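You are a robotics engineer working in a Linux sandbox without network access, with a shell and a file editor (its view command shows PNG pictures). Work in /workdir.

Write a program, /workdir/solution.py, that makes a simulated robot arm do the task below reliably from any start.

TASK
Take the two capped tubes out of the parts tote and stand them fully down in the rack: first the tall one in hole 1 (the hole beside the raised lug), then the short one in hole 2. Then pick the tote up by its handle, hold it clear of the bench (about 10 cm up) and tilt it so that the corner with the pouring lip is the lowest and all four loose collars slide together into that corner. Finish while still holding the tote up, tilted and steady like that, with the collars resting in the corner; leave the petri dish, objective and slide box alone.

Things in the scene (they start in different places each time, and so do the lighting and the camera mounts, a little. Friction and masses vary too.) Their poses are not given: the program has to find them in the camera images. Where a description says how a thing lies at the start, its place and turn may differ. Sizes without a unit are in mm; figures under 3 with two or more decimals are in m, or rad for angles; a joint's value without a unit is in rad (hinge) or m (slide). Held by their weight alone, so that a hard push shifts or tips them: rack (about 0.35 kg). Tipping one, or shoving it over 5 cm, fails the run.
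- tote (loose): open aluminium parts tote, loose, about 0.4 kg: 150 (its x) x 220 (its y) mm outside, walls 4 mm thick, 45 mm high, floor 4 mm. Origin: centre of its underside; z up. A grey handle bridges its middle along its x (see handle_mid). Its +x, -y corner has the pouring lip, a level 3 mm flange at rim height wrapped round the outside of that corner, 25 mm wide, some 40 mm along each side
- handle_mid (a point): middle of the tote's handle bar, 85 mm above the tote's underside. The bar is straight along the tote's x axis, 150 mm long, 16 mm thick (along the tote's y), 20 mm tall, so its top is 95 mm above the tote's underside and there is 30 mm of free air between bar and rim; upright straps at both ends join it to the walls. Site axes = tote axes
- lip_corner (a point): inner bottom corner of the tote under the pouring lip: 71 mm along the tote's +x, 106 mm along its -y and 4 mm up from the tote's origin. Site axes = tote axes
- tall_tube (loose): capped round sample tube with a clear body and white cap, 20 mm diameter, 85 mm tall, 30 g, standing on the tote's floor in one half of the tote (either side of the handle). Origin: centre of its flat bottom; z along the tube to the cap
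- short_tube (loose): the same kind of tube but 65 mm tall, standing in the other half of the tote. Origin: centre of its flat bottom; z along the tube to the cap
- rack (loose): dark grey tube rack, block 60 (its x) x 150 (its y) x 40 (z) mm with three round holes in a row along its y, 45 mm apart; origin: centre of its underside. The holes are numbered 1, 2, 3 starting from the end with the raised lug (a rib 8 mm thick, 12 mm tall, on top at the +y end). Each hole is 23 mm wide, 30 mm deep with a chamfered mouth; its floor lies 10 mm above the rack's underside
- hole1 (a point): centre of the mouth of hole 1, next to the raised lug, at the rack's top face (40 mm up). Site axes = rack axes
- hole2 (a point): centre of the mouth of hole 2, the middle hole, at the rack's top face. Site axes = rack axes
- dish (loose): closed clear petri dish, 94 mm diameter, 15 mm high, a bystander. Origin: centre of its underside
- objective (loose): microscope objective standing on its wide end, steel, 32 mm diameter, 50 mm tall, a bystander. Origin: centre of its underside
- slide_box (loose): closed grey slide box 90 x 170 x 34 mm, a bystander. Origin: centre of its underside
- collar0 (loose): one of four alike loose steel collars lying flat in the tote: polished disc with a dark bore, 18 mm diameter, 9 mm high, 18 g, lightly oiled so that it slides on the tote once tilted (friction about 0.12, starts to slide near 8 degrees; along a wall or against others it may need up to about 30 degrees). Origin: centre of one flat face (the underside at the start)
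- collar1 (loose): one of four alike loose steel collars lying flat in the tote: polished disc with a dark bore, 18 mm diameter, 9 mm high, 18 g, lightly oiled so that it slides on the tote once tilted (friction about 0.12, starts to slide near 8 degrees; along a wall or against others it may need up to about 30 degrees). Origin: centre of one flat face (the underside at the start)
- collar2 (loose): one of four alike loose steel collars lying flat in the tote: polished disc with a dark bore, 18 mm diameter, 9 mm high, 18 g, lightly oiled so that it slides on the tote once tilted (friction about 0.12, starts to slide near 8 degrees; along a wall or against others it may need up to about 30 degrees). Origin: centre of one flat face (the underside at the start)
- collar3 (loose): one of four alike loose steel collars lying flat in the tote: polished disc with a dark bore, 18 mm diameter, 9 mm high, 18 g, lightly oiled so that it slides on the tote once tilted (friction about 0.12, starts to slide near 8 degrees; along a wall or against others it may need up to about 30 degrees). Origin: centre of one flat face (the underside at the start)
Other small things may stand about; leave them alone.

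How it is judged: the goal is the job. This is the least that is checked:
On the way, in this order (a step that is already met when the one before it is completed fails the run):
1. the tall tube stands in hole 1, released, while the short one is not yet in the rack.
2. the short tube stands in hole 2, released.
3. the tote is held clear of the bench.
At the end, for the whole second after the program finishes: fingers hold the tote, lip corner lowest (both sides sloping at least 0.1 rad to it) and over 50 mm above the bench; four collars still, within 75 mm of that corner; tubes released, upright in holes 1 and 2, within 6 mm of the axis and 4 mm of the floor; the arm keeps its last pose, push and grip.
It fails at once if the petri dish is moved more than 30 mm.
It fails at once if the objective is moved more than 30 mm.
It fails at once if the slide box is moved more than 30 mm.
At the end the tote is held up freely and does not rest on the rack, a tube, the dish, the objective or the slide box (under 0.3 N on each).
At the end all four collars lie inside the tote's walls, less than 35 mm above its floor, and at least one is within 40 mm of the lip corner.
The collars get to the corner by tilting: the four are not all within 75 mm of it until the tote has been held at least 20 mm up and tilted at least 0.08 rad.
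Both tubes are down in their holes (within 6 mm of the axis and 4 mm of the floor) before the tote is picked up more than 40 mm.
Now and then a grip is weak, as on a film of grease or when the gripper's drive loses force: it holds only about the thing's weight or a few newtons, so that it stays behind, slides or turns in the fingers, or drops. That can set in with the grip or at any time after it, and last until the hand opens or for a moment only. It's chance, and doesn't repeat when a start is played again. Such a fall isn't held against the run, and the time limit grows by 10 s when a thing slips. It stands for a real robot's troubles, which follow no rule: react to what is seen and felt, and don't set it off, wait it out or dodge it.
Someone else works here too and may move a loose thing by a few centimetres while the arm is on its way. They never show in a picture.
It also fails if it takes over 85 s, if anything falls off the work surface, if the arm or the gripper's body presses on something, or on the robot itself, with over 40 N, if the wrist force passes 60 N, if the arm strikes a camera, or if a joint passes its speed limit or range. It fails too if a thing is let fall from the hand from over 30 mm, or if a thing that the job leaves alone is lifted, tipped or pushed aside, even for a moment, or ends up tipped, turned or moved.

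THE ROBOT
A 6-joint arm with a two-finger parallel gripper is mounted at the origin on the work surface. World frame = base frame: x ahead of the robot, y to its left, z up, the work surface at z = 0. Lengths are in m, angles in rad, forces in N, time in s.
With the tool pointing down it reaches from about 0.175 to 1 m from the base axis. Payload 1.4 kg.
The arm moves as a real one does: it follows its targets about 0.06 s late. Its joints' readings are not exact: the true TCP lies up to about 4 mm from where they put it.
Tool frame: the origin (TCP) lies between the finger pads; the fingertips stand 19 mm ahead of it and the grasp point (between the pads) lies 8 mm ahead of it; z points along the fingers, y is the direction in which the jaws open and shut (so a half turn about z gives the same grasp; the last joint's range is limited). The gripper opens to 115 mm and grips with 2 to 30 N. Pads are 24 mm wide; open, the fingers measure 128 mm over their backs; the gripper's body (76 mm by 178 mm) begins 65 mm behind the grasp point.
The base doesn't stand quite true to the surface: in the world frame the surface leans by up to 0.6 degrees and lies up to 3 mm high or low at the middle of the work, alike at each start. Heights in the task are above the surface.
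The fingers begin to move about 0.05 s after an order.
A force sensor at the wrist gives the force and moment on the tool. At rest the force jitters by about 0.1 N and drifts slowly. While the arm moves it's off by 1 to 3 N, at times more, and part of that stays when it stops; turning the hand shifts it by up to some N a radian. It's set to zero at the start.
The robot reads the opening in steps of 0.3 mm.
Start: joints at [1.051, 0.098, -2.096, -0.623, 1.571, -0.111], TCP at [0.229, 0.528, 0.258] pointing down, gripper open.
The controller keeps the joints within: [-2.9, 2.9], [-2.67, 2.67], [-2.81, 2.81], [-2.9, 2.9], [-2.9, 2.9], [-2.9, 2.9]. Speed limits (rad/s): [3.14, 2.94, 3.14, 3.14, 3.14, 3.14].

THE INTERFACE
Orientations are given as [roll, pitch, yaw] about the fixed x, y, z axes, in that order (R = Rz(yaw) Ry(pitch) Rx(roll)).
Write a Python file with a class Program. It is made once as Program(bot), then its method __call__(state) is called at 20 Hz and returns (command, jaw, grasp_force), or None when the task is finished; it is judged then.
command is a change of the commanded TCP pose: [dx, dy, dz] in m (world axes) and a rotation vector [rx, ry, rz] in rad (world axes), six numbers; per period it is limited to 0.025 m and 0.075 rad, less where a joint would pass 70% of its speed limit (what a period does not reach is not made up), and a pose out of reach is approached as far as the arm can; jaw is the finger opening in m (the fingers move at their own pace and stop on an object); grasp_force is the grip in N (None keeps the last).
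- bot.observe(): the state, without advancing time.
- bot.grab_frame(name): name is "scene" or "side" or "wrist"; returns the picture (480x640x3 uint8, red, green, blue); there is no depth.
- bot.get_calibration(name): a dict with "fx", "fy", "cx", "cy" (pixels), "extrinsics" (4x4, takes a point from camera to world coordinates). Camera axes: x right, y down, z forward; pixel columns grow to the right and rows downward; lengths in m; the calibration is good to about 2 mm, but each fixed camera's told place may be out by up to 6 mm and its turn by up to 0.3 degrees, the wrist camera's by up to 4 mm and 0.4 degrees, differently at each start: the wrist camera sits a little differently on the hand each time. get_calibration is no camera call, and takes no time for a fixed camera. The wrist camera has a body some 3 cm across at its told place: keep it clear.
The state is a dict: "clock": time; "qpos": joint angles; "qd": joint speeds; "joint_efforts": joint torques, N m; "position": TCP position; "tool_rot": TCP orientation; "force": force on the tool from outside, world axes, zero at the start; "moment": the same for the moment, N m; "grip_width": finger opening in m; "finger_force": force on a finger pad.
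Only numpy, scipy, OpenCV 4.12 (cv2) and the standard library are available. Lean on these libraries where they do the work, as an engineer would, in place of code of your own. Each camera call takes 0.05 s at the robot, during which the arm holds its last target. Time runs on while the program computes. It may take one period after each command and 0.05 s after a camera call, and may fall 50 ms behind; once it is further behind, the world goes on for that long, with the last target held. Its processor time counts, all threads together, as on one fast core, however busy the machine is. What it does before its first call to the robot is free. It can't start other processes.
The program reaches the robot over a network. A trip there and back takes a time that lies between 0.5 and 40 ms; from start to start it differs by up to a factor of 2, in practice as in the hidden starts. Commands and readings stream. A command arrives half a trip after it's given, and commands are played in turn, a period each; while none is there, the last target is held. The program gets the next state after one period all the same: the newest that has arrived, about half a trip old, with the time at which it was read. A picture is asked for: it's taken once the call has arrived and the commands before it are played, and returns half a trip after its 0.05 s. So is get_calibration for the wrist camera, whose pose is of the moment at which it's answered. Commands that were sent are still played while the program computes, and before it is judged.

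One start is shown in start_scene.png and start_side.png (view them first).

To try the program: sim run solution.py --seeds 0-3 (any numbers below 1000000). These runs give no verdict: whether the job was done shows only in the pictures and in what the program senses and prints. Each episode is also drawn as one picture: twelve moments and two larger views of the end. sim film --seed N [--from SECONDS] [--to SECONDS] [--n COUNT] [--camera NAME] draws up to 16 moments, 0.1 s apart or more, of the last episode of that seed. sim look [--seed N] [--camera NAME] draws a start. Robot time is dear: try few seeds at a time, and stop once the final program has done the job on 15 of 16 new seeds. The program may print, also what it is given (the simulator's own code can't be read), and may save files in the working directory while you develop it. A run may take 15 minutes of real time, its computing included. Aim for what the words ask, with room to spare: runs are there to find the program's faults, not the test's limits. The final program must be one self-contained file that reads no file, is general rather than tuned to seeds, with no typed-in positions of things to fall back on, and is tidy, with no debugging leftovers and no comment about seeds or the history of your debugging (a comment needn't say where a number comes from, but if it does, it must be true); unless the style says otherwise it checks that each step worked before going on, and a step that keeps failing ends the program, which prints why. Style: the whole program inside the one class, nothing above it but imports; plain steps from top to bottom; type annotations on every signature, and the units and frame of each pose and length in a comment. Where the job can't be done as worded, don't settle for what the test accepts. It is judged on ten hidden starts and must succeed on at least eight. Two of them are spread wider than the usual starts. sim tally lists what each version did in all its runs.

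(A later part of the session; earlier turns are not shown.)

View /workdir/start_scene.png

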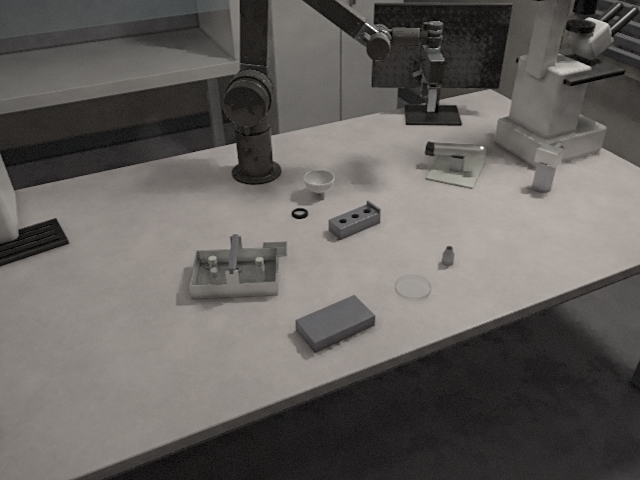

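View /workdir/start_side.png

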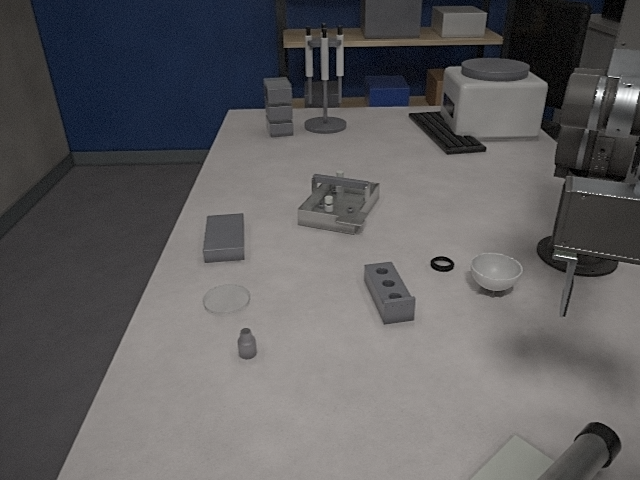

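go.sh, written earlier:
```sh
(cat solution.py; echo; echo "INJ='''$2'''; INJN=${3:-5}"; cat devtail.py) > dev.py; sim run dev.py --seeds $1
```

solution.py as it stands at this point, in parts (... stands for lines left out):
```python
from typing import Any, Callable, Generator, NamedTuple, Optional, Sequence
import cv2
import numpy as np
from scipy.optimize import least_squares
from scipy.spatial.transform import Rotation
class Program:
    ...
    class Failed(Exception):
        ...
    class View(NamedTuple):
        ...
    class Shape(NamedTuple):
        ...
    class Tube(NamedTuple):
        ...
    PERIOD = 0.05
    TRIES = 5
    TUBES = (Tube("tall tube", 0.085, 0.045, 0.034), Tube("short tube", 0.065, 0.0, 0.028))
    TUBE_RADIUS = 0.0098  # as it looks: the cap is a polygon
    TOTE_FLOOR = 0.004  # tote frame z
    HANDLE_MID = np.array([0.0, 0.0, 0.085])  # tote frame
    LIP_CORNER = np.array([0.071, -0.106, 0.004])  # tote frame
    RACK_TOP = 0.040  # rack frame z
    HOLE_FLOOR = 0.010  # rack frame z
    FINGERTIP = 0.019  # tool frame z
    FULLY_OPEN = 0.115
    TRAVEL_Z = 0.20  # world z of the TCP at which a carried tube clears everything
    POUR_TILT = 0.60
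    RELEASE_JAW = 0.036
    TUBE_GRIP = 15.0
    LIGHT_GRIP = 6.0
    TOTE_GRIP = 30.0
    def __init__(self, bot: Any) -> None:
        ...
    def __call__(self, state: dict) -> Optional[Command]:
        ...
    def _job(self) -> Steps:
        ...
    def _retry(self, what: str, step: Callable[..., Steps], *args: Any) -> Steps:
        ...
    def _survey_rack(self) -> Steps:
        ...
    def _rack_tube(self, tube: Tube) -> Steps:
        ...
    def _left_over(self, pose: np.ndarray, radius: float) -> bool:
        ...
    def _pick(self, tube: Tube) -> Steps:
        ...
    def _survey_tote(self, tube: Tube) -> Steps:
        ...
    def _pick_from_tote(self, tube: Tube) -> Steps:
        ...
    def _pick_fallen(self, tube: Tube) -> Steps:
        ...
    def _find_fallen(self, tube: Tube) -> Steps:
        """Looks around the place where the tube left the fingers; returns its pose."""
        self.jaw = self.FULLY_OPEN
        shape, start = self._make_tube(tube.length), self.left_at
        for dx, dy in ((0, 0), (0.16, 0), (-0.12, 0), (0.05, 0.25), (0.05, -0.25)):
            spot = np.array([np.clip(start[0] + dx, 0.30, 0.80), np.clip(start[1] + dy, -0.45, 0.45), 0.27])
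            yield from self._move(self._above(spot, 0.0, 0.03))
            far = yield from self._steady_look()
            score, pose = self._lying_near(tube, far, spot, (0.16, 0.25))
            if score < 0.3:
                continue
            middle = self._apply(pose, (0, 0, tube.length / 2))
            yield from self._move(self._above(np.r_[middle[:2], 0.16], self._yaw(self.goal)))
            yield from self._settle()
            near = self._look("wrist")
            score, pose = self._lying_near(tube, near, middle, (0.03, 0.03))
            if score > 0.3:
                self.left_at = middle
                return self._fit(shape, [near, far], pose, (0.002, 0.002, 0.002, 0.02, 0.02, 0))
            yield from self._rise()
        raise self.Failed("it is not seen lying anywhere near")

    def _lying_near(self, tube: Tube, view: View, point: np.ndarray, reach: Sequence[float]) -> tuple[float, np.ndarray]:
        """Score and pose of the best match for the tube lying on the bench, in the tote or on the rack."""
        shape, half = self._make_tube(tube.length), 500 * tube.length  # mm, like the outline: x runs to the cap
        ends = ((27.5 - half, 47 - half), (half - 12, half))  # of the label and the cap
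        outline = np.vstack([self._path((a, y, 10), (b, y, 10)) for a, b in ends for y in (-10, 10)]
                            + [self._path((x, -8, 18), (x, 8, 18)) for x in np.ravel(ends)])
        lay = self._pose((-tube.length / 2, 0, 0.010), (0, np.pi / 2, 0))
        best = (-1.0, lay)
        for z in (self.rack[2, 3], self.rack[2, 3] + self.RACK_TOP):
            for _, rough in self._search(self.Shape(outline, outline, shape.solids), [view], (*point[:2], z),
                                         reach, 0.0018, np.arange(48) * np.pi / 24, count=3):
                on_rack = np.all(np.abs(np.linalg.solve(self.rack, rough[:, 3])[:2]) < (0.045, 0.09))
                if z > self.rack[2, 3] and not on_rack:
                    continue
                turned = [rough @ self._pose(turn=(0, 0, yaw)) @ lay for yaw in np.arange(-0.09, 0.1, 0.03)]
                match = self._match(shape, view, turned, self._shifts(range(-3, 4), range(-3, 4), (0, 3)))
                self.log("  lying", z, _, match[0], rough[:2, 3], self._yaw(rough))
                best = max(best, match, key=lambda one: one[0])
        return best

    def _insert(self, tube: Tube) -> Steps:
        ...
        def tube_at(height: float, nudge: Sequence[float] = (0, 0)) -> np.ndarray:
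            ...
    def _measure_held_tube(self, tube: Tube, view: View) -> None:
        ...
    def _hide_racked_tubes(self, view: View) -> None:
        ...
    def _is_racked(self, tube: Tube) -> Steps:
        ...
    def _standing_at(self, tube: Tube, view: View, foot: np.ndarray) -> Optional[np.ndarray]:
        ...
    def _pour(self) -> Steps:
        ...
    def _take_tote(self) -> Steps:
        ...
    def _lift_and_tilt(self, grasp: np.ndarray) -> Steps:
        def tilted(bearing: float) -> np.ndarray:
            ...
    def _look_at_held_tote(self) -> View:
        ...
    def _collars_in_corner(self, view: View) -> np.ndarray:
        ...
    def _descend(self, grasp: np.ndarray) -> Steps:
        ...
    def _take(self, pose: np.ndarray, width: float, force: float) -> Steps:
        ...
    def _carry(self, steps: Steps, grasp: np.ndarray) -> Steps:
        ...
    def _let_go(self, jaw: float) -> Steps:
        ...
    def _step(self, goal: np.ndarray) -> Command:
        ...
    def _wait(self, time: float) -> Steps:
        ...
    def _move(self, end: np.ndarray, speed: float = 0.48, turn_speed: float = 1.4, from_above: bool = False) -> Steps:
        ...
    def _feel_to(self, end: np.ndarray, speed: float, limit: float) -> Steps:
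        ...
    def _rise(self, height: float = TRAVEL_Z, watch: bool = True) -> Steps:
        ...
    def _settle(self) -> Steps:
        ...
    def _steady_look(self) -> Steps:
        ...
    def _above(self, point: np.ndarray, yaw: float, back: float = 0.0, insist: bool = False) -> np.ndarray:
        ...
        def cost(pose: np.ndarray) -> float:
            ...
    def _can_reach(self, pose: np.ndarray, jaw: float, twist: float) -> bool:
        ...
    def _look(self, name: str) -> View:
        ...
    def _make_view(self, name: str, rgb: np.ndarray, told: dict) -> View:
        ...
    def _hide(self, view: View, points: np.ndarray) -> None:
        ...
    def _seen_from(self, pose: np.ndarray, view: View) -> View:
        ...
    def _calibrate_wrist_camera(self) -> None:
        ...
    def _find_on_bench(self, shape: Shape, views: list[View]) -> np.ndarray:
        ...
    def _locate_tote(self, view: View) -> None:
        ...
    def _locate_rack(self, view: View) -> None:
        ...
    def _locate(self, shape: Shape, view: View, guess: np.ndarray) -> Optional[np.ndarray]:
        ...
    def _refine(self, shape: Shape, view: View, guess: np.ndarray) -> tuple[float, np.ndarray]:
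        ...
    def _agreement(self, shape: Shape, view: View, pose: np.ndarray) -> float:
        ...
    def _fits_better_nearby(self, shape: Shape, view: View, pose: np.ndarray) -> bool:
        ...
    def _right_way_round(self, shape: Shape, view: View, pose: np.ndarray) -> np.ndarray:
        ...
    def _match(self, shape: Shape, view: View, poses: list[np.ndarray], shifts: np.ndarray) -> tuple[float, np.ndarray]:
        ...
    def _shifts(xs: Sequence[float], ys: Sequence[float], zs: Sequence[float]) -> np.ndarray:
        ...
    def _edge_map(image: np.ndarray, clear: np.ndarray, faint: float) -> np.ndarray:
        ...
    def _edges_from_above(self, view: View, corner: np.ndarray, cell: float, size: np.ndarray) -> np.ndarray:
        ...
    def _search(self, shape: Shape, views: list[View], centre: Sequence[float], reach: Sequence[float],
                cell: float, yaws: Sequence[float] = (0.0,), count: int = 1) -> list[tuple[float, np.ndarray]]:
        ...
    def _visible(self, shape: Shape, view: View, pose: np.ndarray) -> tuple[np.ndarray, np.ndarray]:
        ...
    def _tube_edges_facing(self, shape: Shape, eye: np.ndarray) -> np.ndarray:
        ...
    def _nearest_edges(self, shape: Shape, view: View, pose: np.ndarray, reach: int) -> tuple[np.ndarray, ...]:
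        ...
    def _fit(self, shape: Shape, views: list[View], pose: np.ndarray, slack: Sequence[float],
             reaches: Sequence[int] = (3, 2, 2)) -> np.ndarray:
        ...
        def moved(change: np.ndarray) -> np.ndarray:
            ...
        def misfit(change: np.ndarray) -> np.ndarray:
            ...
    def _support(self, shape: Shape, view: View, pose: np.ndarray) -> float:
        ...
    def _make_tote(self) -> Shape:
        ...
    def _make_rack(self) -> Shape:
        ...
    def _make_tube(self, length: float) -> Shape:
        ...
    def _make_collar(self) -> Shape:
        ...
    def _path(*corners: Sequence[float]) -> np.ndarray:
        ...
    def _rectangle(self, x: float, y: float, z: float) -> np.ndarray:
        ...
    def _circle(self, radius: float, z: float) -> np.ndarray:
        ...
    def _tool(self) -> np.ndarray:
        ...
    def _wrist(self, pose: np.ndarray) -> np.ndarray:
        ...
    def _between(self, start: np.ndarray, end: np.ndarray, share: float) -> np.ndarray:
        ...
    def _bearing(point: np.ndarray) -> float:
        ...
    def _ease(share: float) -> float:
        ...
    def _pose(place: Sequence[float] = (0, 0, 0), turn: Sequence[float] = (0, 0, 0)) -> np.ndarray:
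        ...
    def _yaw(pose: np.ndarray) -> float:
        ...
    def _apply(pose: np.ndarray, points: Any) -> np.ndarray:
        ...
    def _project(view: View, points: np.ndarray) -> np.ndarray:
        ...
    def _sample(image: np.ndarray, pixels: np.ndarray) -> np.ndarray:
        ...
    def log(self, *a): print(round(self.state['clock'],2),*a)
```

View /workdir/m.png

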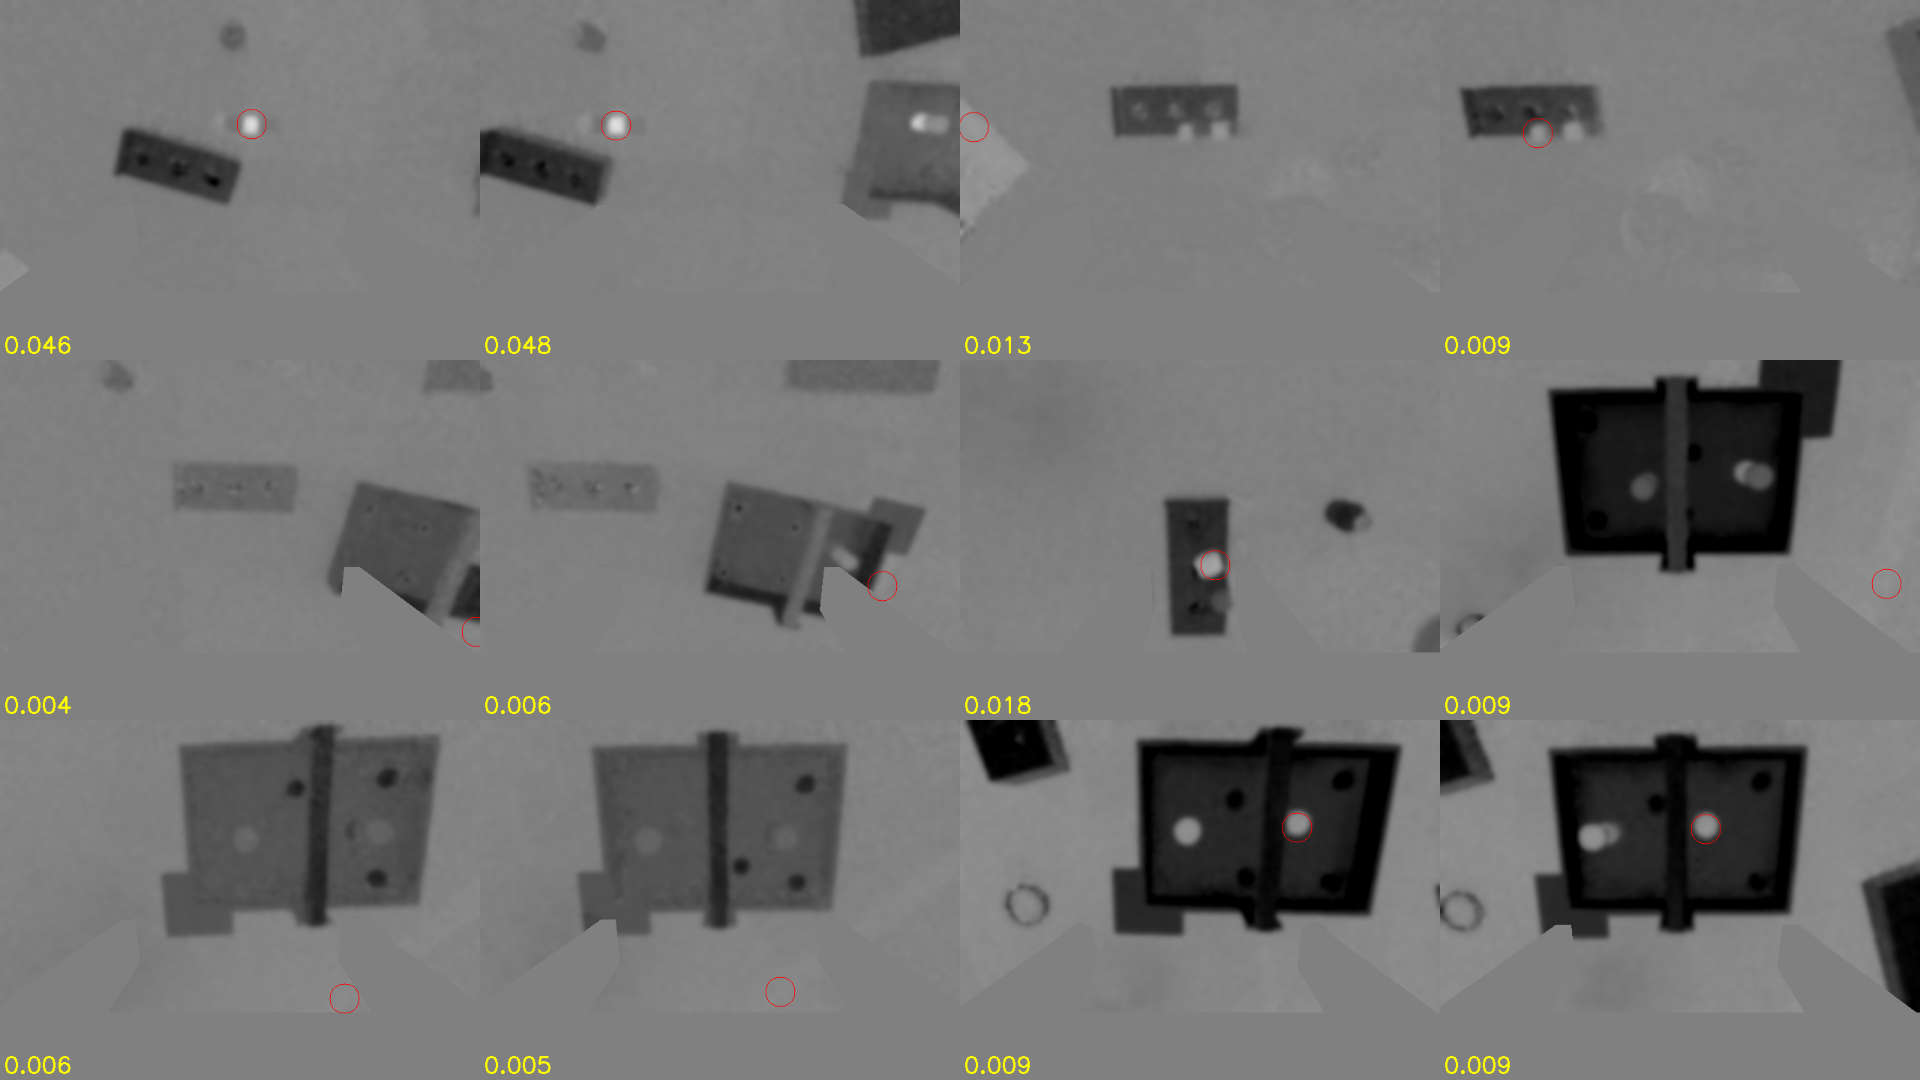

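```bash
cd /workdir; python3 - <<'E'
s=open('solution.py').read()
s=s.replace('''                match = self._match(shape, view, turned, self._shifts(range(-3, 4), range(-3, 4), (0, 3)))
                self.log("  lying", z, _, match[0], rough[:2, 3], self._yaw(rough))
                best = max(best, match, key=lambda one: one[0])
''','''                score, pose = self._match(shape, view, turned, self._shifts(range(-3, 4), range(-3, 4), (0, 3)))
                whites = self._apply(pose, [(0, 0, 0.037), (0, 0, tube.length - 0.006)]) + (0, 0, 0.01)
                score += min(self._sample(brightness, self._project(view, whites)[None]).min() + 0.05, 0)
                self.log("  lying", z, _, score, rough[:2, 3], self._yaw(rough))
                best = max(best, (score, pose), key=lambda match: match[0])
''').replace('''        best = (-1.0, lay)
''','''        brightness = cv2.GaussianBlur(view.image[..., 0], (0, 0), 2)
        brightness -= np.median(brightness[view.clear > 0])  # label and cap are no darker than the bench
        best = (-1.0, lay)
''').replace("0.0018, np.arange(48) * np.pi / 24, count=3)","0.002, np.arange(40) * np.pi / 20, count=4)").replace('''            if score < 0.3:
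                continue''','''            if score < 0.24:
                continue''')
open('solution.py','w').write(s)
E
sh go.sh 1,2,6 "st['position'][1]>0.06 and s.goal[2,3]>0.19" > o.txt; grep -v -e refine -e bench -e nearby o.txt
```

```text
seed 1: ran (83.49 s, 20.02 s of it while the program computed)
  peaks (forces smoothed over 0.04 s; joint_speed as a share of its limit): {'wrist_N': 2.54, 'joint_speed': 0.44}
  printed:
    0.13 mount [-0.0006, -0.0023, -0.0004] 0.9946
    3.53 ends 0.9565 0.103
    8.66 tubes [[(0.61, [-0.0008, -0.0634]), (0.6, [0.0056, 0.0618])], [(-0.08, [0.0064, 0.0546]), (0.06, [-0.0024, -0.0682])]]
    11.18 standing 0.5424 [-0.0005, -0.0002, 0.0]
    INJECT 16.5083 [0.359 0.07  0.201]
    17.0 s, racking the tall tube: it slipped out of the fingers
    18.02 standing 0.2272 [-0.001, -0.0042, 0.0]
    20.03   lying 0.0003 0.3848 -0.7462000250816345 [0.3761, 0.2384] 3.1416
    20.03   lying 0.0003 0.3633 -0.881600022315979 [0.3781, 0.3264] -1.5708
    20.03   lying 0.0003 0.3087 0.03849999979138374 [0.3181, 0.0364] 1.2566
    20.03   lying 0.0003 0.3035 0.006300000008195639 [0.3061, 0.5044] 2.1991
    20.03   lying 0.0403 0.4058 -0.8748999834060669 [0.3801, 0.2844] 1.5708
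    20.03   lying 0.0403 0.3367 -0.30959999561309814 [0.3801, 0.2184] 0.0
    22.24   lying 0.0003 0.3816 -0.44269999861717224 [0.3721, 0.2144] 0.0
    22.24   lying 0.0003 0.3436 -1.217900037765503 [0.3641, 0.3284] -2.1991
    22.24   lying 0.0003 0.2187 -0.5695000290870667 [0.4481, 0.2184] 3.1416
    22.24   lying 0.0003 0.1925 -0.6827999949455261 [0.4461, 0.3244] 2.6704
    22.24   lying 0.0403 0.4023 -1.0038000345230103 [0.3861, 0.2444] 1.5708
    22.24   lying 0.0403 0.3568 -1.3228000402450562 [0.3861, 0.3204] -1.5708
    24.52   lying 0.0003 0.3993 -0.9139000177383423 [0.382, 0.3244] -1.5708
    24.52   lying 0.0003 0.3648 -0.14640000462532043 [0.386, 0.2124] 0.0
    24.52   lying 0.0003 0.3136 0.00860000029206276 [0.316, 0.0364] 1.4137
    24.52   lying 0.0003 0.3043 -0.21130000054836273 [0.304, 0.5044] 2.1991
    24.52   lying 0.0403 0.3961 0.4267 [0.35, 0.2284] 1.5708
    24.52   lying 0.0403 0.3956 -0.9506999850273132 [0.378, 0.3184] -1.5708
    27.5   lying 0.0003 0.3649 -0.9294999837875366 [0.373, 0.2384] 2.9845
    27.5   lying 0.0003 -1.0 0.0191 [0.323, 0.1984] 0.0
    27.5   lying 0.0003 -1.0 0.0191 [0.323, 0.1984] 0.0
    27.5   lying 0.0003 -1.0 0.0191 [0.323, 0.1984] 0.0
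    27.5   lying 0.0403 0.4313 -0.9103000164031982 [0.383, 0.2424] 1.5708
    29.9   lying 0.0003 0.3809 -0.6697999835014343 [0.3761, 0.232] 1.5708
    29.9   lying 0.0003 0.3487 -0.10279999673366547 [0.3581, 0.322] 0.0
    29.9   lying 0.0003 0.286 -0.8068000078201294 [0.2981, 0.642] 2.1991
    29.9   lying 0.0003 0.2855 0.216 [0.3321, 0.53] -2.5133
    29.9   lying 0.0403 0.3893 -0.7387999892234802 [0.3841, 0.254] 1.5708
    29.9   lying 0.0403 0.3799 -0.14659999310970306 [0.3981, 0.336] 3.1416
    32.54   lying 0.0003 0.363 -1.2240999937057495 [0.3721, 0.2544] 3.1416
    32.54   lying 0.0003 0.3272 0.04960000142455101 [0.3201, 0.0284] 0.1571
    32.54   lying 0.0003 0.2999 -0.1793999969959259 [0.5001, -0.2416] 2.042
    32.54   lying 0.0003 0.2815 -0.44769999384880066 [0.4341, -0.2076] 0.4712
    32.54   lying 0.0403 0.3955 -1.2475999593734741 [0.3821, 0.2304] 2.3562
    32.5 s, racking the tall tube: it is not seen lying anywhere near
    35.08 standing 0.1734 [0.0037, -0.0011, 0.0]
    36.34   lying 0.0003 0.3826 -0.7696999907493591 [0.3761, 0.2384] 3.1416
    36.34   lying 0.0003 0.3666 -0.8797000050544739 [0.3781, 0.3244] -1.5708
    36.34   lying 0.0003 0.3204 -0.1996999979019165 [0.3041, 0.5044] 2.1991
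    36.34   lying 0.0003 0.3178 0.04650000110268593 [0.3141, 0.0344] 1.5708
    36.34   lying 0.0403 0.4271 -0.8029000163078308 [0.3801, 0.2844] 1.5708
    36.34   lying 0.0403 0.3508 -0.24609999358654022 [0.3801, 0.2184] 0.0
    38.48   lying 0.0003 0.3803 -0.3831999897956848 [0.3721, 0.2144] 0.0
    38.48   lying 0.0003 0.3466 -1.1841000318527222 [0.3681, 0.3364] 0.6283
    38.48   lying 0.0003 0.2084 -0.5288000106811523 [0.4441, 0.2184] 3.1416
    38.48   lying 0.0003 0.208 -0.6570000052452087 [0.4461, 0.3244] 2.6704
    38.48   lying 0.0403 0.4022 -1.0163999795913696 [0.3861, 0.2444] 1.5708
    38.48   lying 0.0403 0.3281 -1.2803000211715698 [0.3881, 0.3184] -1.5708
    40.72   lying 0.0003 0.4188 -0.8632000088691711 [0.382, 0.3244] -1.5708
    40.72   lying 0.0003 0.3556 -0.17720000445842743 [0.386, 0.2144] 0.0
    40.72   lying 0.0003 0.3209 0.019500000402331352 [0.316, 0.0364] 1.4137
    40.72   lying 0.0003 0.3109 -0.25130000710487366 [0.304, 0.5044] 2.1991
    40.72   lying 0.0403 0.4002 -0.9571999907493591 [0.378, 0.3204] -1.5708
    40.72   lying 0.0403 0.3989 0.4302 [0.35, 0.2284] 1.5708
    43.72   lying 0.0003 0.3625 -0.8770999908447266 [0.373, 0.2384] 2.9845
    43.72   lying 0.0003 -1.0 0.0303 [0.323, 0.1984] 0.0
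    43.72   lying 0.0003 -1.0 0.0303 [0.323, 0.1984] 0.0
    43.72   lying 0.0003 -1.0 0.0303 [0.323, 0.1984] 0.0
    43.72   lying 0.0403 0.4086 -0.8867999911308289 [0.383, 0.2424] 1.5708
    46.12   lying 0.0003 0.3664 -0.666100025177002 [0.3741, 0.232] 1.5708
    46.12   lying 0.0003 0.3408 -0.07639999687671661 [0.3581, 0.322] 0.0
    46.12   lying 0.0003 0.3195 -0.6517000198364258 [0.3181, 0.622] 2.3562
    46.12   lying 0.0003 0.2848 0.2151 [0.3321, 0.53] -2.5133
    46.12   lying 0.0403 0.386 -0.12380000203847885 [0.3981, 0.336] 3.1416
    46.12   lying 0.0403 0.3621 -0.7379000186920166 [0.3841, 0.254] 1.5708
    48.83   lying 0.0003 0.3945 -1.1842999458312988 [0.3721, 0.2544] 3.1416
    48.83   lying 0.0003 0.3214 0.0606 [0.3201, 0.0284] 0.1571
    48.83   lying 0.0003 0.2851 -0.2962000072002411 [0.4421, -0.2196] 0.7854
    48.83   lying 0.0003 0.2394 -0.5302000045776367 [0.2681, 0.1344] 2.6704
    48.83   lying 0.0403 0.3814 -1.246000051498413 [0.3841, 0.2304] 2.3562
    48.8 s, racking the tall tube: it is not seen lying anywhere near
    51.33 standing 0.1955 [0.0035, -0.0002, 0.0]
    52.59   lying 0.0003 0.387 -0.7800999879837036 [0.3761, 0.2824] 3.1416
    52.59   lying 0.0003 0.3422 -0.1851000040769577 [0.3821, 0.2144] 0.0
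    52.59   lying 0.0003 0.3222 -0.16410000622272491 [0.3041, 0.5044] 2.1991
    52.59   lying 0.0003 0.311 0.060100000351667404 [0.3141, 0.0364] 1.7279
    52.59   lying 0.0403 0.4303 -0.869700014591217 [0.3801, 0.2844] 1.5708
    52.59   lying 0.0403 0.3521 -0.22930000722408295 [0.3801, 0.2184] 0.0
    54.75   lying 0.0003 0.3733 -0.4066999852657318 [0.3721, 0.2144] 0.0
    54.75   lying 0.0003 0.3246 -1.2616000175476074 [0.3681, 0.3344] 0.6283
    54.75   lying 0.0003 0.2042 -0.5406000018119812 [0.4441, 0.2184] 3.1416
    54.75   lying 0.0003 0.1838 -0.6840999722480774 [0.4461, 0.3244] 2.6704
    54.75   lying 0.0403 0.3881 -1.044800043106079 [0.3881, 0.2444] 1.5708
    54.75   lying 0.0403 0.3681 -1.3801000118255615 [0.3881, 0.3204] -1.5708
    57.01   lying 0.0003 0.4158 -0.8734999895095825 [0.382, 0.3244] -1.5708
    57.01   lying 0.0003 0.3745 -0.7669000029563904 [0.382, 0.2424] 1.5708
    57.01   lying 0.0003 0.3114 -0.2460000067949295 [0.304, 0.5044] 2.1991
    57.01   lying 0.0003 0.3104 0.005100000184029341 [0.316, 0.0364] 1.4137
    57.01   lying 0.0403 0.4028 -0.9653000235557556 [0.378, 0.3204] -1.5708
    57.01   lying 0.0403 0.3966 0.4197 [0.35, 0.2284] 1.5708
    59.94   lying 0.0003 0.3672 -0.8847000002861023 [0.373, 0.2384] 2.9845
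    59.94   lying 0.0003 -1.0 0.0306 [0.323, 0.1984] 0.0
    59.94   lying 0.0003 -1.0 0.0306 [0.323, 0.1984] 0.0
    59.94   lying 0.0003 -1.0 0.0306 [0.323, 0.1984] 0.0
    59.94   lying 0.0403 0.3972 -0.8794000148773193 [0.383, 0.2424] 1.5708
    62.35   lying 0.0003 0.4009 -0.6590999960899353 [0.3761, 0.232] 1.5708
    62.35   lying 0.0003 0.3477 -0.09009999781847 [0.3581, 0.322] 0.0
    62.35   lying 0.0003 0.2873 -0.7056000232696533 [0.3181, 0.622] 2.3562
    62.35   lying 0.0003 0.2826 -0.0010000000474974513 [0.3541, 0.696] 2.5133
    62.35   lying 0.0403 0.3876 -0.739799976348877 [0.3841, 0.254] 1.5708
    62.35   lying 0.0403 0.3731 -0.14720000326633453 [0.3981, 0.336] 3.1416
    65.07   lying 0.0003 0.3606 -1.2333999872207642 [0.3721, 0.2544] 3.1416
    65.07   lying 0.0003 0.3225 0.04039999842643738 [0.3201, 0.0284] 0.1571
    65.07   lying 0.0003 0.2929 -0.41850000619888306 [0.4341, -0.2076] 0.4712
    65.07   lying 0.0003 0.2881 -0.15410000085830688 [0.5001, -0.2416] 2.042
    65.07   lying 0.0403 0.3917 -1.2037999629974365 [0.3821, 0.2304] 2.3562
    65.1 s, racking the tall tube: it is not seen lying anywhere near
    67.59 standing 0.1843 [-0.0034, 0.0035, 0.0]
    68.86   lying 0.0003 0.3829 -0.7681999802589417 [0.3761, 0.2384] 3.1416
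    68.86   lying 0.0003 0.3488 -0.8801000118255615 [0.3781, 0.3244] -1.5708
    68.86   lying 0.0003 0.3159 -0.20819999277591705 [0.3041, 0.5044] 2.1991
    68.86   lying 0.0003 0.3068 0.07750000059604645 [0.3141, 0.0364] 1.7279
    68.86   lying 0.0403 0.417 -0.8533999919891357 [0.3801, 0.2844] 1.5708
    68.86   lying 0.0403 0.3474 -0.22349999845027924 [0.3801, 0.2184] 0.0
    71.02   lying 0.0003 0.4054 -0.41269999742507935 [0.3721, 0.2144] 0.0
    71.02   lying 0.0003 0.3527 -1.3308000564575195 [0.3681, 0.3264] -1.5708
    71.02   lying 0.0003 0.2227 -0.5430999994277954 [0.4441, 0.2164] 3.1416
    71.02   lying 0.0003 0.1928 -0.7184000015258789 [0.4481, 0.3244] 2.6704
    71.02   lying 0.0403 0.3903 -0.9524999856948853 [0.3881, 0.2764] -1.5708
    71.02   lying 0.0403 0.3687 -0.47859999537467957 [0.4221, 0.2184] 3.1416
    71.02   lying 0.0403 0.2162 -1.1473000049591064 [0.4141, 0.3444] -2.5133
    73.28   lying 0.0003 0.4232 -0.8608999848365784 [0.382, 0.3244] -1.5708
    73.28   lying 0.0003 0.365 -0.164000004529953 [0.386, 0.2124] 0.0
    73.28   lying 0.0003 0.3142 -0.0003000000142492354 [0.316, 0.0364] 1.4137
    73.28   lying 0.0003 0.3075 -0.2379000037908554 [0.304, 0.5044] 2.1991
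    73.28   lying 0.0403 0.3979 0.4192 [0.35, 0.2284] 1.5708
    73.28   lying 0.0403 0.3951 -0.9412000179290771 [0.378, 0.3204] -1.5708
    76.25   lying 0.0003 0.3705 -0.9434000253677368 [0.373, 0.2384] 2.9845
    76.25   lying 0.0003 -1.0 0.0255 [0.323, 0.1984] 0.0
    76.25   lying 0.0003 -1.0 0.0255 [0.323, 0.1984] 0.0
    76.25   lying 0.0003 -1.0 0.0255 [0.323, 0.1984] 0.0
    76.25   lying 0.0403 0.3926 -0.8639000058174133 [0.383, 0.2424] 1.5708
    78.65   lying 0.0003 0.3965 -0.6711000204086304 [0.3761, 0.232] 1.5708
    78.65   lying 0.0003 0.3403 -0.09459999948740005 [0.3581, 0.322] 0.0
    78.65   lying 0.0003 0.3004 -0.6654999852180481 [0.3161, 0.62] 2.1991
    78.65   lying 0.0003 0.2857 0.2155 [0.3321, 0.53] -2.5133
    78.65   lying 0.0403 0.3788 -0.13910000026226044 [0.3981, 0.336] 3.1416
    78.65   lying 0.0403 0.3562 -0.7671999931335449 [0.3821, 0.252] 1.5708
    81.26   lying 0.0003 0.3598 -1.1829999685287476 [0.3721, 0.2544] 3.1416
    81.26   lying 0.0003 0.3199 0.045899998396635056 [0.3201, 0.0284] 0.1571
    81.26   lying 0.0003 0.3101 -0.1589999943971634 [0.5001, -0.2416] 2.042
    81.26   lying 0.0003 0.2874 -0.42080000042915344 [0.4341, -0.2076] 0.4712
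    81.26   lying 0.0403 0.3841 -1.264299988746643 [0.3821, 0.2304] 2.3562
    81.3 s, racking the tall tube: it is not seen lying anywhere near
    Stopped: racking the tall tube failed 5 times
    /workdir/d/r1799215779.89.pkl
seed 2: ran (38.9 s, 6.83 s of it while the program computed)
  peaks (forces smoothed over 0.04 s; joint_speed as a share of its limit): {'wrist_N': 0.98, 'joint_speed': 0.4}; upsets: ['rack was moved 19 mm at 15.0 s']
  printed:
    0.12 mount [-0.002, 0.001, 0.0008] 0.9952
    4.03 ends 0.9626 0.1557
    8.53 tubes [[(-0.05, [0.0168, -0.045]), (0.13, [0.0008, 0.0666])], [(0.77, [0.0024, 0.0626]), (0.77, [0.016, -0.0538])]]
    11.07 standing 0.5875 [-0.0001, 0.001, 0.0]
    INJECT 14.9 [0.573 0.067 0.202]
    15.3 s, racking the tall tube: it slipped out of the fingers
    16.46 standing 0.1119 [-0.0043, -0.004, 0.0]
    18.97   lying 0.0036 0.4501 -1.773300051689148 [0.6091, 0.2073] -1.5708
    18.97   lying 0.0036 0.4201 0.4205 [0.7251, 0.1313] -2.5133
    18.97   lying 0.0036 0.4035 -1.7685999870300293 [0.6091, 0.1273] 1.5708
    18.97   lying 0.0036 0.3084 -0.6837999820709229 [0.7351, 0.2893] 1.4137
    18.97   lying 0.0436 0.4605 -1.7441999912261963 [0.6131, 0.1313] 1.5708
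    18.97   lying 0.0436 0.4323 -1.7944999933242798 [0.6131, 0.2033] -1.5708
    21.82   lying 0.0036 0.3143 0.406 [0.7231, 0.1323] -2.5133
    21.82   lying 0.0036 -1.0 0.0889 [0.6951, 0.1003] 0.0
    21.82   lying 0.0036 -1.0 0.0889 [0.6951, 0.1003] 0.0
    21.82   lying 0.0036 -1.0 0.0889 [0.6951, 0.1003] 0.0
    21.8 s, racking the tall tube: it lies where the hand cannot get at it
    23.81   lying 0.0036 0.3817 -0.5019000172615051 [0.7351, 0.3183] -1.4137
    23.81   lying 0.0036 0.3677 -0.20659999549388885 [0.5871, 0.2203] -0.1571
    23.81   lying 0.0036 0.3447 0.3834 [0.7251, 0.1303] -2.5133
    23.81   lying 0.0036 0.3252 -0.6696000099182129 [0.7351, 0.2503] 1.4137
    23.81   lying 0.0436 0.4209 -1.319599986076355 [0.6171, 0.1283] 1.5708
    23.81   lying 0.0436 0.3655 -1.3954999446868896 [0.6171, 0.2003] -1.5708
    26.72   lying 0.0036 0.3097 0.4 [0.7251, 0.1313] -2.5133
    26.72   lying 0.0036 -1.0 0.0917 [0.6951, 0.0993] 0.0
    26.72   lying 0.0036 -1.0 0.0917 [0.6951, 0.0993] 0.0
    26.72   lying 0.0036 -1.0 0.0917 [0.6951, 0.0993] 0.0
    26.7 s, racking the tall tube: it lies where the hand cannot get at it
    28.71   lying 0.0036 0.3779 -0.4950000047683716 [0.7371, 0.3193] -1.5708
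    28.71   lying 0.0036 0.3748 -1.3874000310897827 [0.6011, 0.1613] -1.5708
    28.71   lying 0.0036 0.3745 0.4108 [0.7251, 0.1313] -2.5133
    28.71   lying 0.0036 0.3094 -0.7124000191688538 [0.7351, 0.2493] 1.4137
    28.71   lying 0.0436 0.4356 -1.2871999740600586 [0.6171, 0.1593] -1.5708
    28.71   lying 0.0436 0.2833 -1.3236000537872314 [0.6111, 0.0873] 1.4137
    31.67   lying 0.0036 0.3083 0.3824 [0.7251, 0.1313] -2.5133
    31.67   lying 0.0036 -1.0 0.0922 [0.6951, 0.0993] 0.0
    31.67   lying 0.0036 -1.0 0.0922 [0.6951, 0.0993] 0.0
    31.67   lying 0.0036 -1.0 0.0922 [0.6951, 0.0993] 0.0
    31.7 s, racking the tall tube: it lies where the hand cannot get at it
    33.69   lying 0.0036 0.3904 -0.4848000109195709 [0.7371, 0.3193] -1.5708
    33.69   lying 0.0036 0.3792 0.408 [0.7251, 0.1313] -2.5133
    33.69   lying 0.0036 0.3738 -0.21639999747276306 [0.5871, 0.2213] -0.1571
    33.69   lying 0.0036 0.3596 -1.3707000017166138 [0.5991, 0.1293] 1.5708
    33.69   lying 0.0436 0.4308 -1.26419997215271 [0.6171, 0.1593] -1.5708
    33.69   lying 0.0436 0.2765 -1.395300030708313 [0.6111, 0.0873] 1.4137
    36.65   lying 0.0036 0.3005 0.3597 [0.7251, 0.1313] -2.5133
    36.65   lying 0.0036 -1.0 0.0982 [0.6951, 0.0993] 0.0
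    36.65   lying 0.0036 -1.0 0.0982 [0.6951, 0.0993] 0.0
    36.65   lying 0.0036 -1.0 0.0982 [0.6951, 0.0993] 0.0
    36.6 s, racking the tall tube: it lies where the hand cannot get at it
    Stopped: racking the tall tube failed 5 times
    /workdir/d/r1799215737.14.pkl
seed 6: ran (84.41 s, 20.84 s of it while the program computed)
  peaks (forces smoothed over 0.04 s; joint_speed as a share of its limit): {'wrist_N': 2.44, 'joint_speed': 0.42}
  printed:
    0.12 mount [0.0008, 0.0017, -0.0026] 0.9958
    3.74 ends 0.8228 0.1299
    8.07 tubes [[(-0.06, [-0.028, -0.0458]), (0.09, [0.0152, 0.0666])], [(0.56, [0.012, 0.061]), (0.45, [-0.0288, -0.053])]]
    10.56 standing 0.558 [0.0009, 0.001, 0.0]
    INJECT 14.975 [0.599 0.062 0.202]
    15.4 s, racking the tall tube: it slipped out of the fingers
    18.58   lying 0.0008 0.4948 -0.03880000114440918 [0.6301, 0.2325] 1.5708
    18.58   lying 0.0008 0.351 -1.1978000402450562 [0.5541, 0.3145] -1.885
    18.58   lying 0.0008 0.3112 -0.6297000050544739 [0.7201, 0.2465] -2.8274
    18.58   lying 0.0008 0.2744 -0.3084999918937683 [0.5361, 0.2525] -0.1571
    18.58   lying 0.0408 0.3798 -1.4345999956130981 [0.5641, 0.3085] -1.885
    20.75   lying 0.0008 0.538 -0.12790000438690186 [0.6321, 0.2325] 1.5708
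    20.75   lying 0.0008 0.3735 -0.9355000257492065 [0.7121, 0.2485] 0.0
    20.75   lying 0.0008 0.2158 -0.18649999797344208 [0.6441, 0.3025] -1.885
    20.75   lying 0.0008 0.1798 -0.27869999408721924 [0.6361, 0.3665] -1.885
    20.75   lying 0.0408 0.2147 -1.2266000509262085 [0.6181, 0.3485] 2.9845
    23.17   lying 0.0008 0.4042 0.36800000071525574 [0.6121, 0.2325] 1.4137
    23.17   lying 0.0008 0.369 -1.3249000310897827 [0.5601, 0.3125] -1.885
    23.17   lying 0.0008 0.2887 -0.09730000048875809 [0.5581, 0.3805] 1.2566
    23.17   lying 0.0008 0.2502 -0.09610000252723694 [0.6201, 0.3405] 1.2566
    23.17   lying 0.0408 0.3753 -1.3896000385284424 [0.5501, 0.2765] 1.2566
    23.17   lying 0.0408 0.3469 -1.3037999868392944 [0.5721, 0.3485] -1.885
    26.23   lying 0.0008 0.5447 -0.21629999577999115 [0.6311, 0.2315] 1.5708
    26.23   lying 0.0008 -1.0 0.0474 [0.5851, 0.2035] 0.0
    26.23   lying 0.0008 -1.0 0.0474 [0.5851, 0.2035] 0.0
    26.23   lying 0.0008 -1.0 0.0474 [0.5851, 0.2035] 0.0
    28.61   lying 0.0008 0.3378 0.3206999897956848 [0.6121, 0.232] 1.4137
    28.61   lying 0.0008 0.3183 -0.12060000002384186 [0.5821, 0.352] 2.8274
    28.61   lying 0.0008 0.2929 -0.5388000011444092 [0.7201, 0.232] 1.5708
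    28.61   lying 0.0008 0.2567 -0.12890000641345978 [0.5341, 0.236] -0.1571
    28.61   lying 0.0408 0.3404 -1.3026000261306763 [0.5881, 0.368] 0.6283
    28.61   lying 0.0408 0.2758 -0.0803999975323677 [0.5741, 0.292] -1.885
    30.93   lying 0.0008 0.5348 -0.22280000150203705 [0.6311, 0.233] 1.5708
    30.93   lying 0.0008 -1.0 0.0479 [0.5851, 0.205] 0.0
    30.93   lying 0.0008 -1.0 0.0479 [0.5851, 0.205] 0.0
    30.93   lying 0.0008 -1.0 0.0479 [0.5851, 0.205] 0.0
    33.33   lying 0.0008 0.4438 0.04899999871850014 [0.6481, -0.1655] -1.5708
    33.33   lying 0.0008 0.4288 0.024399999529123306 [0.5481, -0.1195] 3.1416
    33.33   lying 0.0008 0.3301 -0.12129999697208405 [0.6321, 0.2205] 1.5708
    33.33   lying 0.0008 0.2864 -0.376800000667572 [0.6381, -0.2335] -1.7279
    33.3 s, racking the tall tube: it is not seen lying anywhere near
    35.69   lying 0.0008 0.5064 -0.007000000216066837 [0.6301, 0.2305] 1.4137
    35.69   lying 0.0008 0.3811 -1.229099988937378 [0.5421, 0.2805] 1.2566
    35.69   lying 0.0008 0.3457 -1.2151000499725342 [0.5681, 0.3585] -1.885
    35.69   lying 0.0008 0.2971 -0.625 [0.7201, 0.2505] 2.8274
    35.69   lying 0.0408 0.41 -1.1433000564575195 [0.5541, 0.2785] 1.2566
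    35.69   lying 0.0408 0.367 -1.201300024986267 [0.5761, 0.3485] -1.885
    37.88   lying 0.0008 0.5117 -0.14350000023841858 [0.6321, 0.2325] 1.5708
    37.88   lying 0.0008 0.3848 -0.6998999714851379 [0.7101, 0.2485] -0.1571
    37.88   lying 0.0008 0.2121 -0.2904999852180481 [0.6301, 0.3405] 1.2566
    37.88   lying 0.0008 0.1766 -0.050599999725818634 [0.7761, 0.2465] -0.1571
    40.28   lying 0.0008 0.41 0.3978999853134155 [0.6121, 0.2325] 1.4137
    40.28   lying 0.0008 0.3525 -1.4538999795913696 [0.5501, 0.2805] 1.2566
    40.28   lying 0.0008 0.3261 -1.3624000549316406 [0.5801, 0.3665] 0.6283
    40.28   lying 0.0008 0.2148 -0.1875 [0.6101, 0.3085] -1.885
    40.28   lying 0.0408 0.3829 -1.3562999963760376 [0.5501, 0.2765] 1.2566
    40.28   lying 0.0408 0.3379 -1.3112000226974487 [0.5721, 0.3485] -1.885
    43.3   lying 0.0008 0.5584 -0.20900000631809235 [0.6311, 0.2315] 1.5708
    43.3   lying 0.0008 -1.0 0.0479 [0.5851, 0.2035] 0.0
    43.3   lying 0.0008 -1.0 0.0479 [0.5851, 0.2035] 0.0
    43.3   lying 0.0008 -1.0 0.0479 [0.5851, 0.2035] 0.0
    45.67   lying 0.0008 0.3475 -0.11429999768733978 [0.5821, 0.352] 2.8274
    45.67   lying 0.0008 0.3427 0.29580000042915344 [0.6121, 0.232] 1.4137
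    45.67   lying 0.0008 0.3031 -0.3750999867916107 [0.7201, 0.232] 1.5708
    45.67   lying 0.0008 0.242 -0.1500999927520752 [0.5341, 0.236] -0.1571
    45.67   lying 0.0408 0.3567 -1.232300043106079 [0.5861, 0.368] 0.7854
    45.67   lying 0.0408 0.2821 -0.10570000112056732 [0.5741, 0.292] -1.885
    47.86   lying 0.0008 0.5145 -0.21490000188350677 [0.6311, 0.233] 1.5708
    47.86   lying 0.0008 -1.0 0.0489 [0.5851, 0.203] 0.0
    47.86   lying 0.0008 -1.0 0.0489 [0.5851, 0.203] 0.0
    47.86   lying 0.0008 -1.0 0.0489 [0.5851, 0.203] 0.0
    50.27   lying 0.0008 0.4394 -0.03420000150799751 [0.5481, -0.1195] 3.1416
    50.27   lying 0.0008 0.4136 0.044199999421834946 [0.6481, -0.1655] -1.5708
    50.27   lying 0.0008 0.3209 -0.3447999954223633 [0.6201, 0.2245] 2.8274
    50.27   lying 0.0008 0.3007 -0.33640000224113464 [0.6381, -0.2335] -1.7279
    50.3 s, racking the tall tube: it is not seen lying anywhere near
    52.61   lying 0.0008 0.5061 0.03790000081062317 [0.6301, 0.2325] 1.4137
    52.61   lying 0.0008 0.3731 -1.2523000240325928 [0.5521, 0.3145] -1.885
    52.61   lying 0.0008 0.287 -0.6477000117301941 [0.7201, 0.2505] 2.8274
    52.61   lying 0.0008 0.262 -0.04410000145435333 [0.6201, 0.3045] -1.7279
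    52.61   lying 0.0408 0.4248 -1.1519999504089355 [0.5541, 0.2785] 1.2566
    52.61   lying 0.0408 0.3783 -1.3000999689102173 [0.5761, 0.3485] -1.885
    54.73   lying 0.0008 0.5154 -0.13989999890327454 [0.6321, 0.2325] 1.5708
    54.73   lying 0.0008 0.3857 -0.6898000240325928 [0.7121, 0.2485] -0.1571
    54.73   lying 0.0008 0.2075 -0.22030000388622284 [0.6441, 0.3005] -1.885
    54.73   lying 0.0008 0.1871 -0.07999999821186066 [0.7821, 0.2465] 3.1416
    54.73   lying 0.0408 0.2467 -1.2280999422073364 [0.6201, 0.3545] 3.1416
    57.15   lying 0.0008 0.4133 0.37860000133514404 [0.6121, 0.2325] 1.4137
    57.15   lying 0.0008 0.3488 -1.364400029182434 [0.5581, 0.3165] -2.5133
    57.15   lying 0.0008 0.2407 -0.07419999688863754 [0.5601, 0.3825] 1.2566
    57.15   lying 0.0008 0.2307 -0.10809999704360962 [0.6201, 0.3425] 1.2566
    57.15   lying 0.0408 0.3422 -1.4158999919891357 [0.5481, 0.2765] 1.2566
    57.15   lying 0.0408 0.3284 -1.3077000379562378 [0.5721, 0.3505] -1.885
    60.21   lying 0.0008 0.5543 -0.22050000727176666 [0.6311, 0.2315] 1.5708
    60.21   lying 0.0008 -1.0 0.048 [0.5851, 0.2035] 0.0
    60.21   lying 0.0008 -1.0 0.048 [0.5851, 0.2035] 0.0
    60.21   lying 0.0008 -1.0 0.048 [0.5851, 0.2035] 0.0
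    62.58   lying 0.0008 0.3396 0.029999999329447746 [0.6181, 0.29] -1.5708
    62.58   lying 0.0008 0.3389 -0.10450000315904617 [0.5821, 0.352] 2.8274
    62.58   lying 0.0008 0.314 -0.3686999976634979 [0.7201, 0.232] 1.5708
    62.58   lying 0.0008 0.2886 0.1492999941110611 [0.5761, 0.23] -0.1571
    62.58   lying 0.0408 0.3539 -1.3050999641418457 [0.5861, 0.366] 0.1571
    62.58   lying 0.0408 0.2859 -0.08340000361204147 [0.5741, 0.292] -1.885
    65.23   lying 0.0008 0.4318 0.03359999880194664 [0.6481, -0.1655] -1.5708
    65.23   lying 0.0008 0.4112 -0.019600000232458115 [0.5481, -0.1175] 3.1416
    65.23   lying 0.0008 0.3399 -0.11379999667406082 [0.6321, 0.2205] 1.5708
    65.23   lying 0.0008 0.2873 -0.26440000534057617 [0.6401, -0.2315] -1.7279
    65.2 s, racking the tall tube: it is not seen lying anywhere near
    67.53   lying 0.0008 0.5138 0.026000000536441803 [0.6301, 0.2325] 1.4137
    67.53   lying 0.0008 0.3745 -1.2122999429702759 [0.5521, 0.3145] -1.885
    67.53   lying 0.0008 0.2847 -0.6403999924659729 [0.7201, 0.2505] 2.8274
    67.53   lying 0.0008 0.2555 -0.054499998688697815 [0.5201, 0.2585] -0.3142
    67.53   lying 0.0408 0.4018 -1.2503000497817993 [0.5541, 0.2765] 1.2566
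    67.53   lying 0.0408 0.3549 -1.2720999717712402 [0.5761, 0.3485] -1.885
    69.67   lying 0.0008 0.5156 -0.15160000324249268 [0.6321, 0.2325] 1.5708
    69.67   lying 0.0008 0.3894 -0.19329999387264252 [0.7421, 0.2425] 2.9845
    69.67   lying 0.0008 0.2108 -0.26249998807907104 [0.6301, 0.3405] 1.2566
    69.67   lying 0.0008 0.156 0.1223 [0.6681, 0.2865] 3.1416
    69.67   lying 0.0408 0.2065 -1.2977999448776245 [0.6181, 0.3485] 2.9845
    72.1   lying 0.0008 0.4129 0.38839998841285706 [0.6121, 0.2325] 1.4137
    72.1   lying 0.0008 0.3541 -1.2546000480651855 [0.5601, 0.3125] -1.885
    72.1   lying 0.0008 0.2916 -0.09019999951124191 [0.5601, 0.3805] 1.2566
    72.1   lying 0.0008 0.2426 -0.09040000289678574 [0.6201, 0.3405] 1.2566
    72.1   lying 0.0408 0.384 -1.3453999757766724 [0.5581, 0.3085] -1.885
    72.1   lying 0.0408 0.2267 -0.3912000060081482 [0.5601, 0.3745] 0.9425
    75.12   lying 0.0008 0.5542 -0.2231999933719635 [0.6311, 0.2315] 1.5708
    75.12   lying 0.0008 -1.0 0.0483 [0.5851, 0.2035] 0.0
    75.12   lying 0.0008 -1.0 0.0483 [0.5851, 0.2035] 0.0
    75.12   lying 0.0008 -1.0 0.0483 [0.5851, 0.2035] 0.0
    77.49   lying 0.0008 0.3409 -0.10719999670982361 [0.5821, 0.352] 2.8274
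    77.49   lying 0.0008 0.3357 0.2847000062465668 [0.6121, 0.232] 1.4137
    77.49   lying 0.0008 0.3008 -0.3741999864578247 [0.7201, 0.232] 1.5708
    77.49   lying 0.0008 0.2471 -0.027000000700354576 [0.5581, 0.268] -1.885
    77.49   lying 0.0408 0.3442 -1.3079999685287476 [0.5881, 0.366] 0.1571
    77.49   lying 0.0408 0.291 -0.09830000251531601 [0.5741, 0.292] -1.885
    79.78   lying 0.0008 0.5216 -0.2581999897956848 [0.6311, 0.233] 1.5708
    79.78   lying 0.0008 -1.0 0.0544 [0.5851, 0.203] 0.0
    79.78   lying 0.0008 -1.0 0.0544 [0.5851, 0.203] 0.0
    79.78   lying 0.0008 -1.0 0.0544 [0.5851, 0.203] 0.0
    82.21   lying 0.0008 0.4411 0.05640000104904175 [0.6481, -0.1655] -1.5708
    82.21   lying 0.0008 0.4275 0.026399999856948853 [0.5461, -0.1195] 3.1416
    82.21   lying 0.0008 0.3416 -0.11299999803304672 [0.6321, 0.2205] 1.5708
    82.21   lying 0.0008 0.2842 -0.32030001282691956 [0.6381, -0.2335] -1.7279
    82.2 s, racking the tall tube: it is not seen lying anywhere near
    Stopped: racking the tall tube failed 5 times
    /workdir/d/r1799215778.73.pkl
seed 1 drawn, picture: /workdir/pics/film_40_1.png
seed 2 drawn, picture: /workdir/pics/film_40_2.png
seed 6 drawn, picture: /workdir/pics/film_40_6.png
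3 run
```

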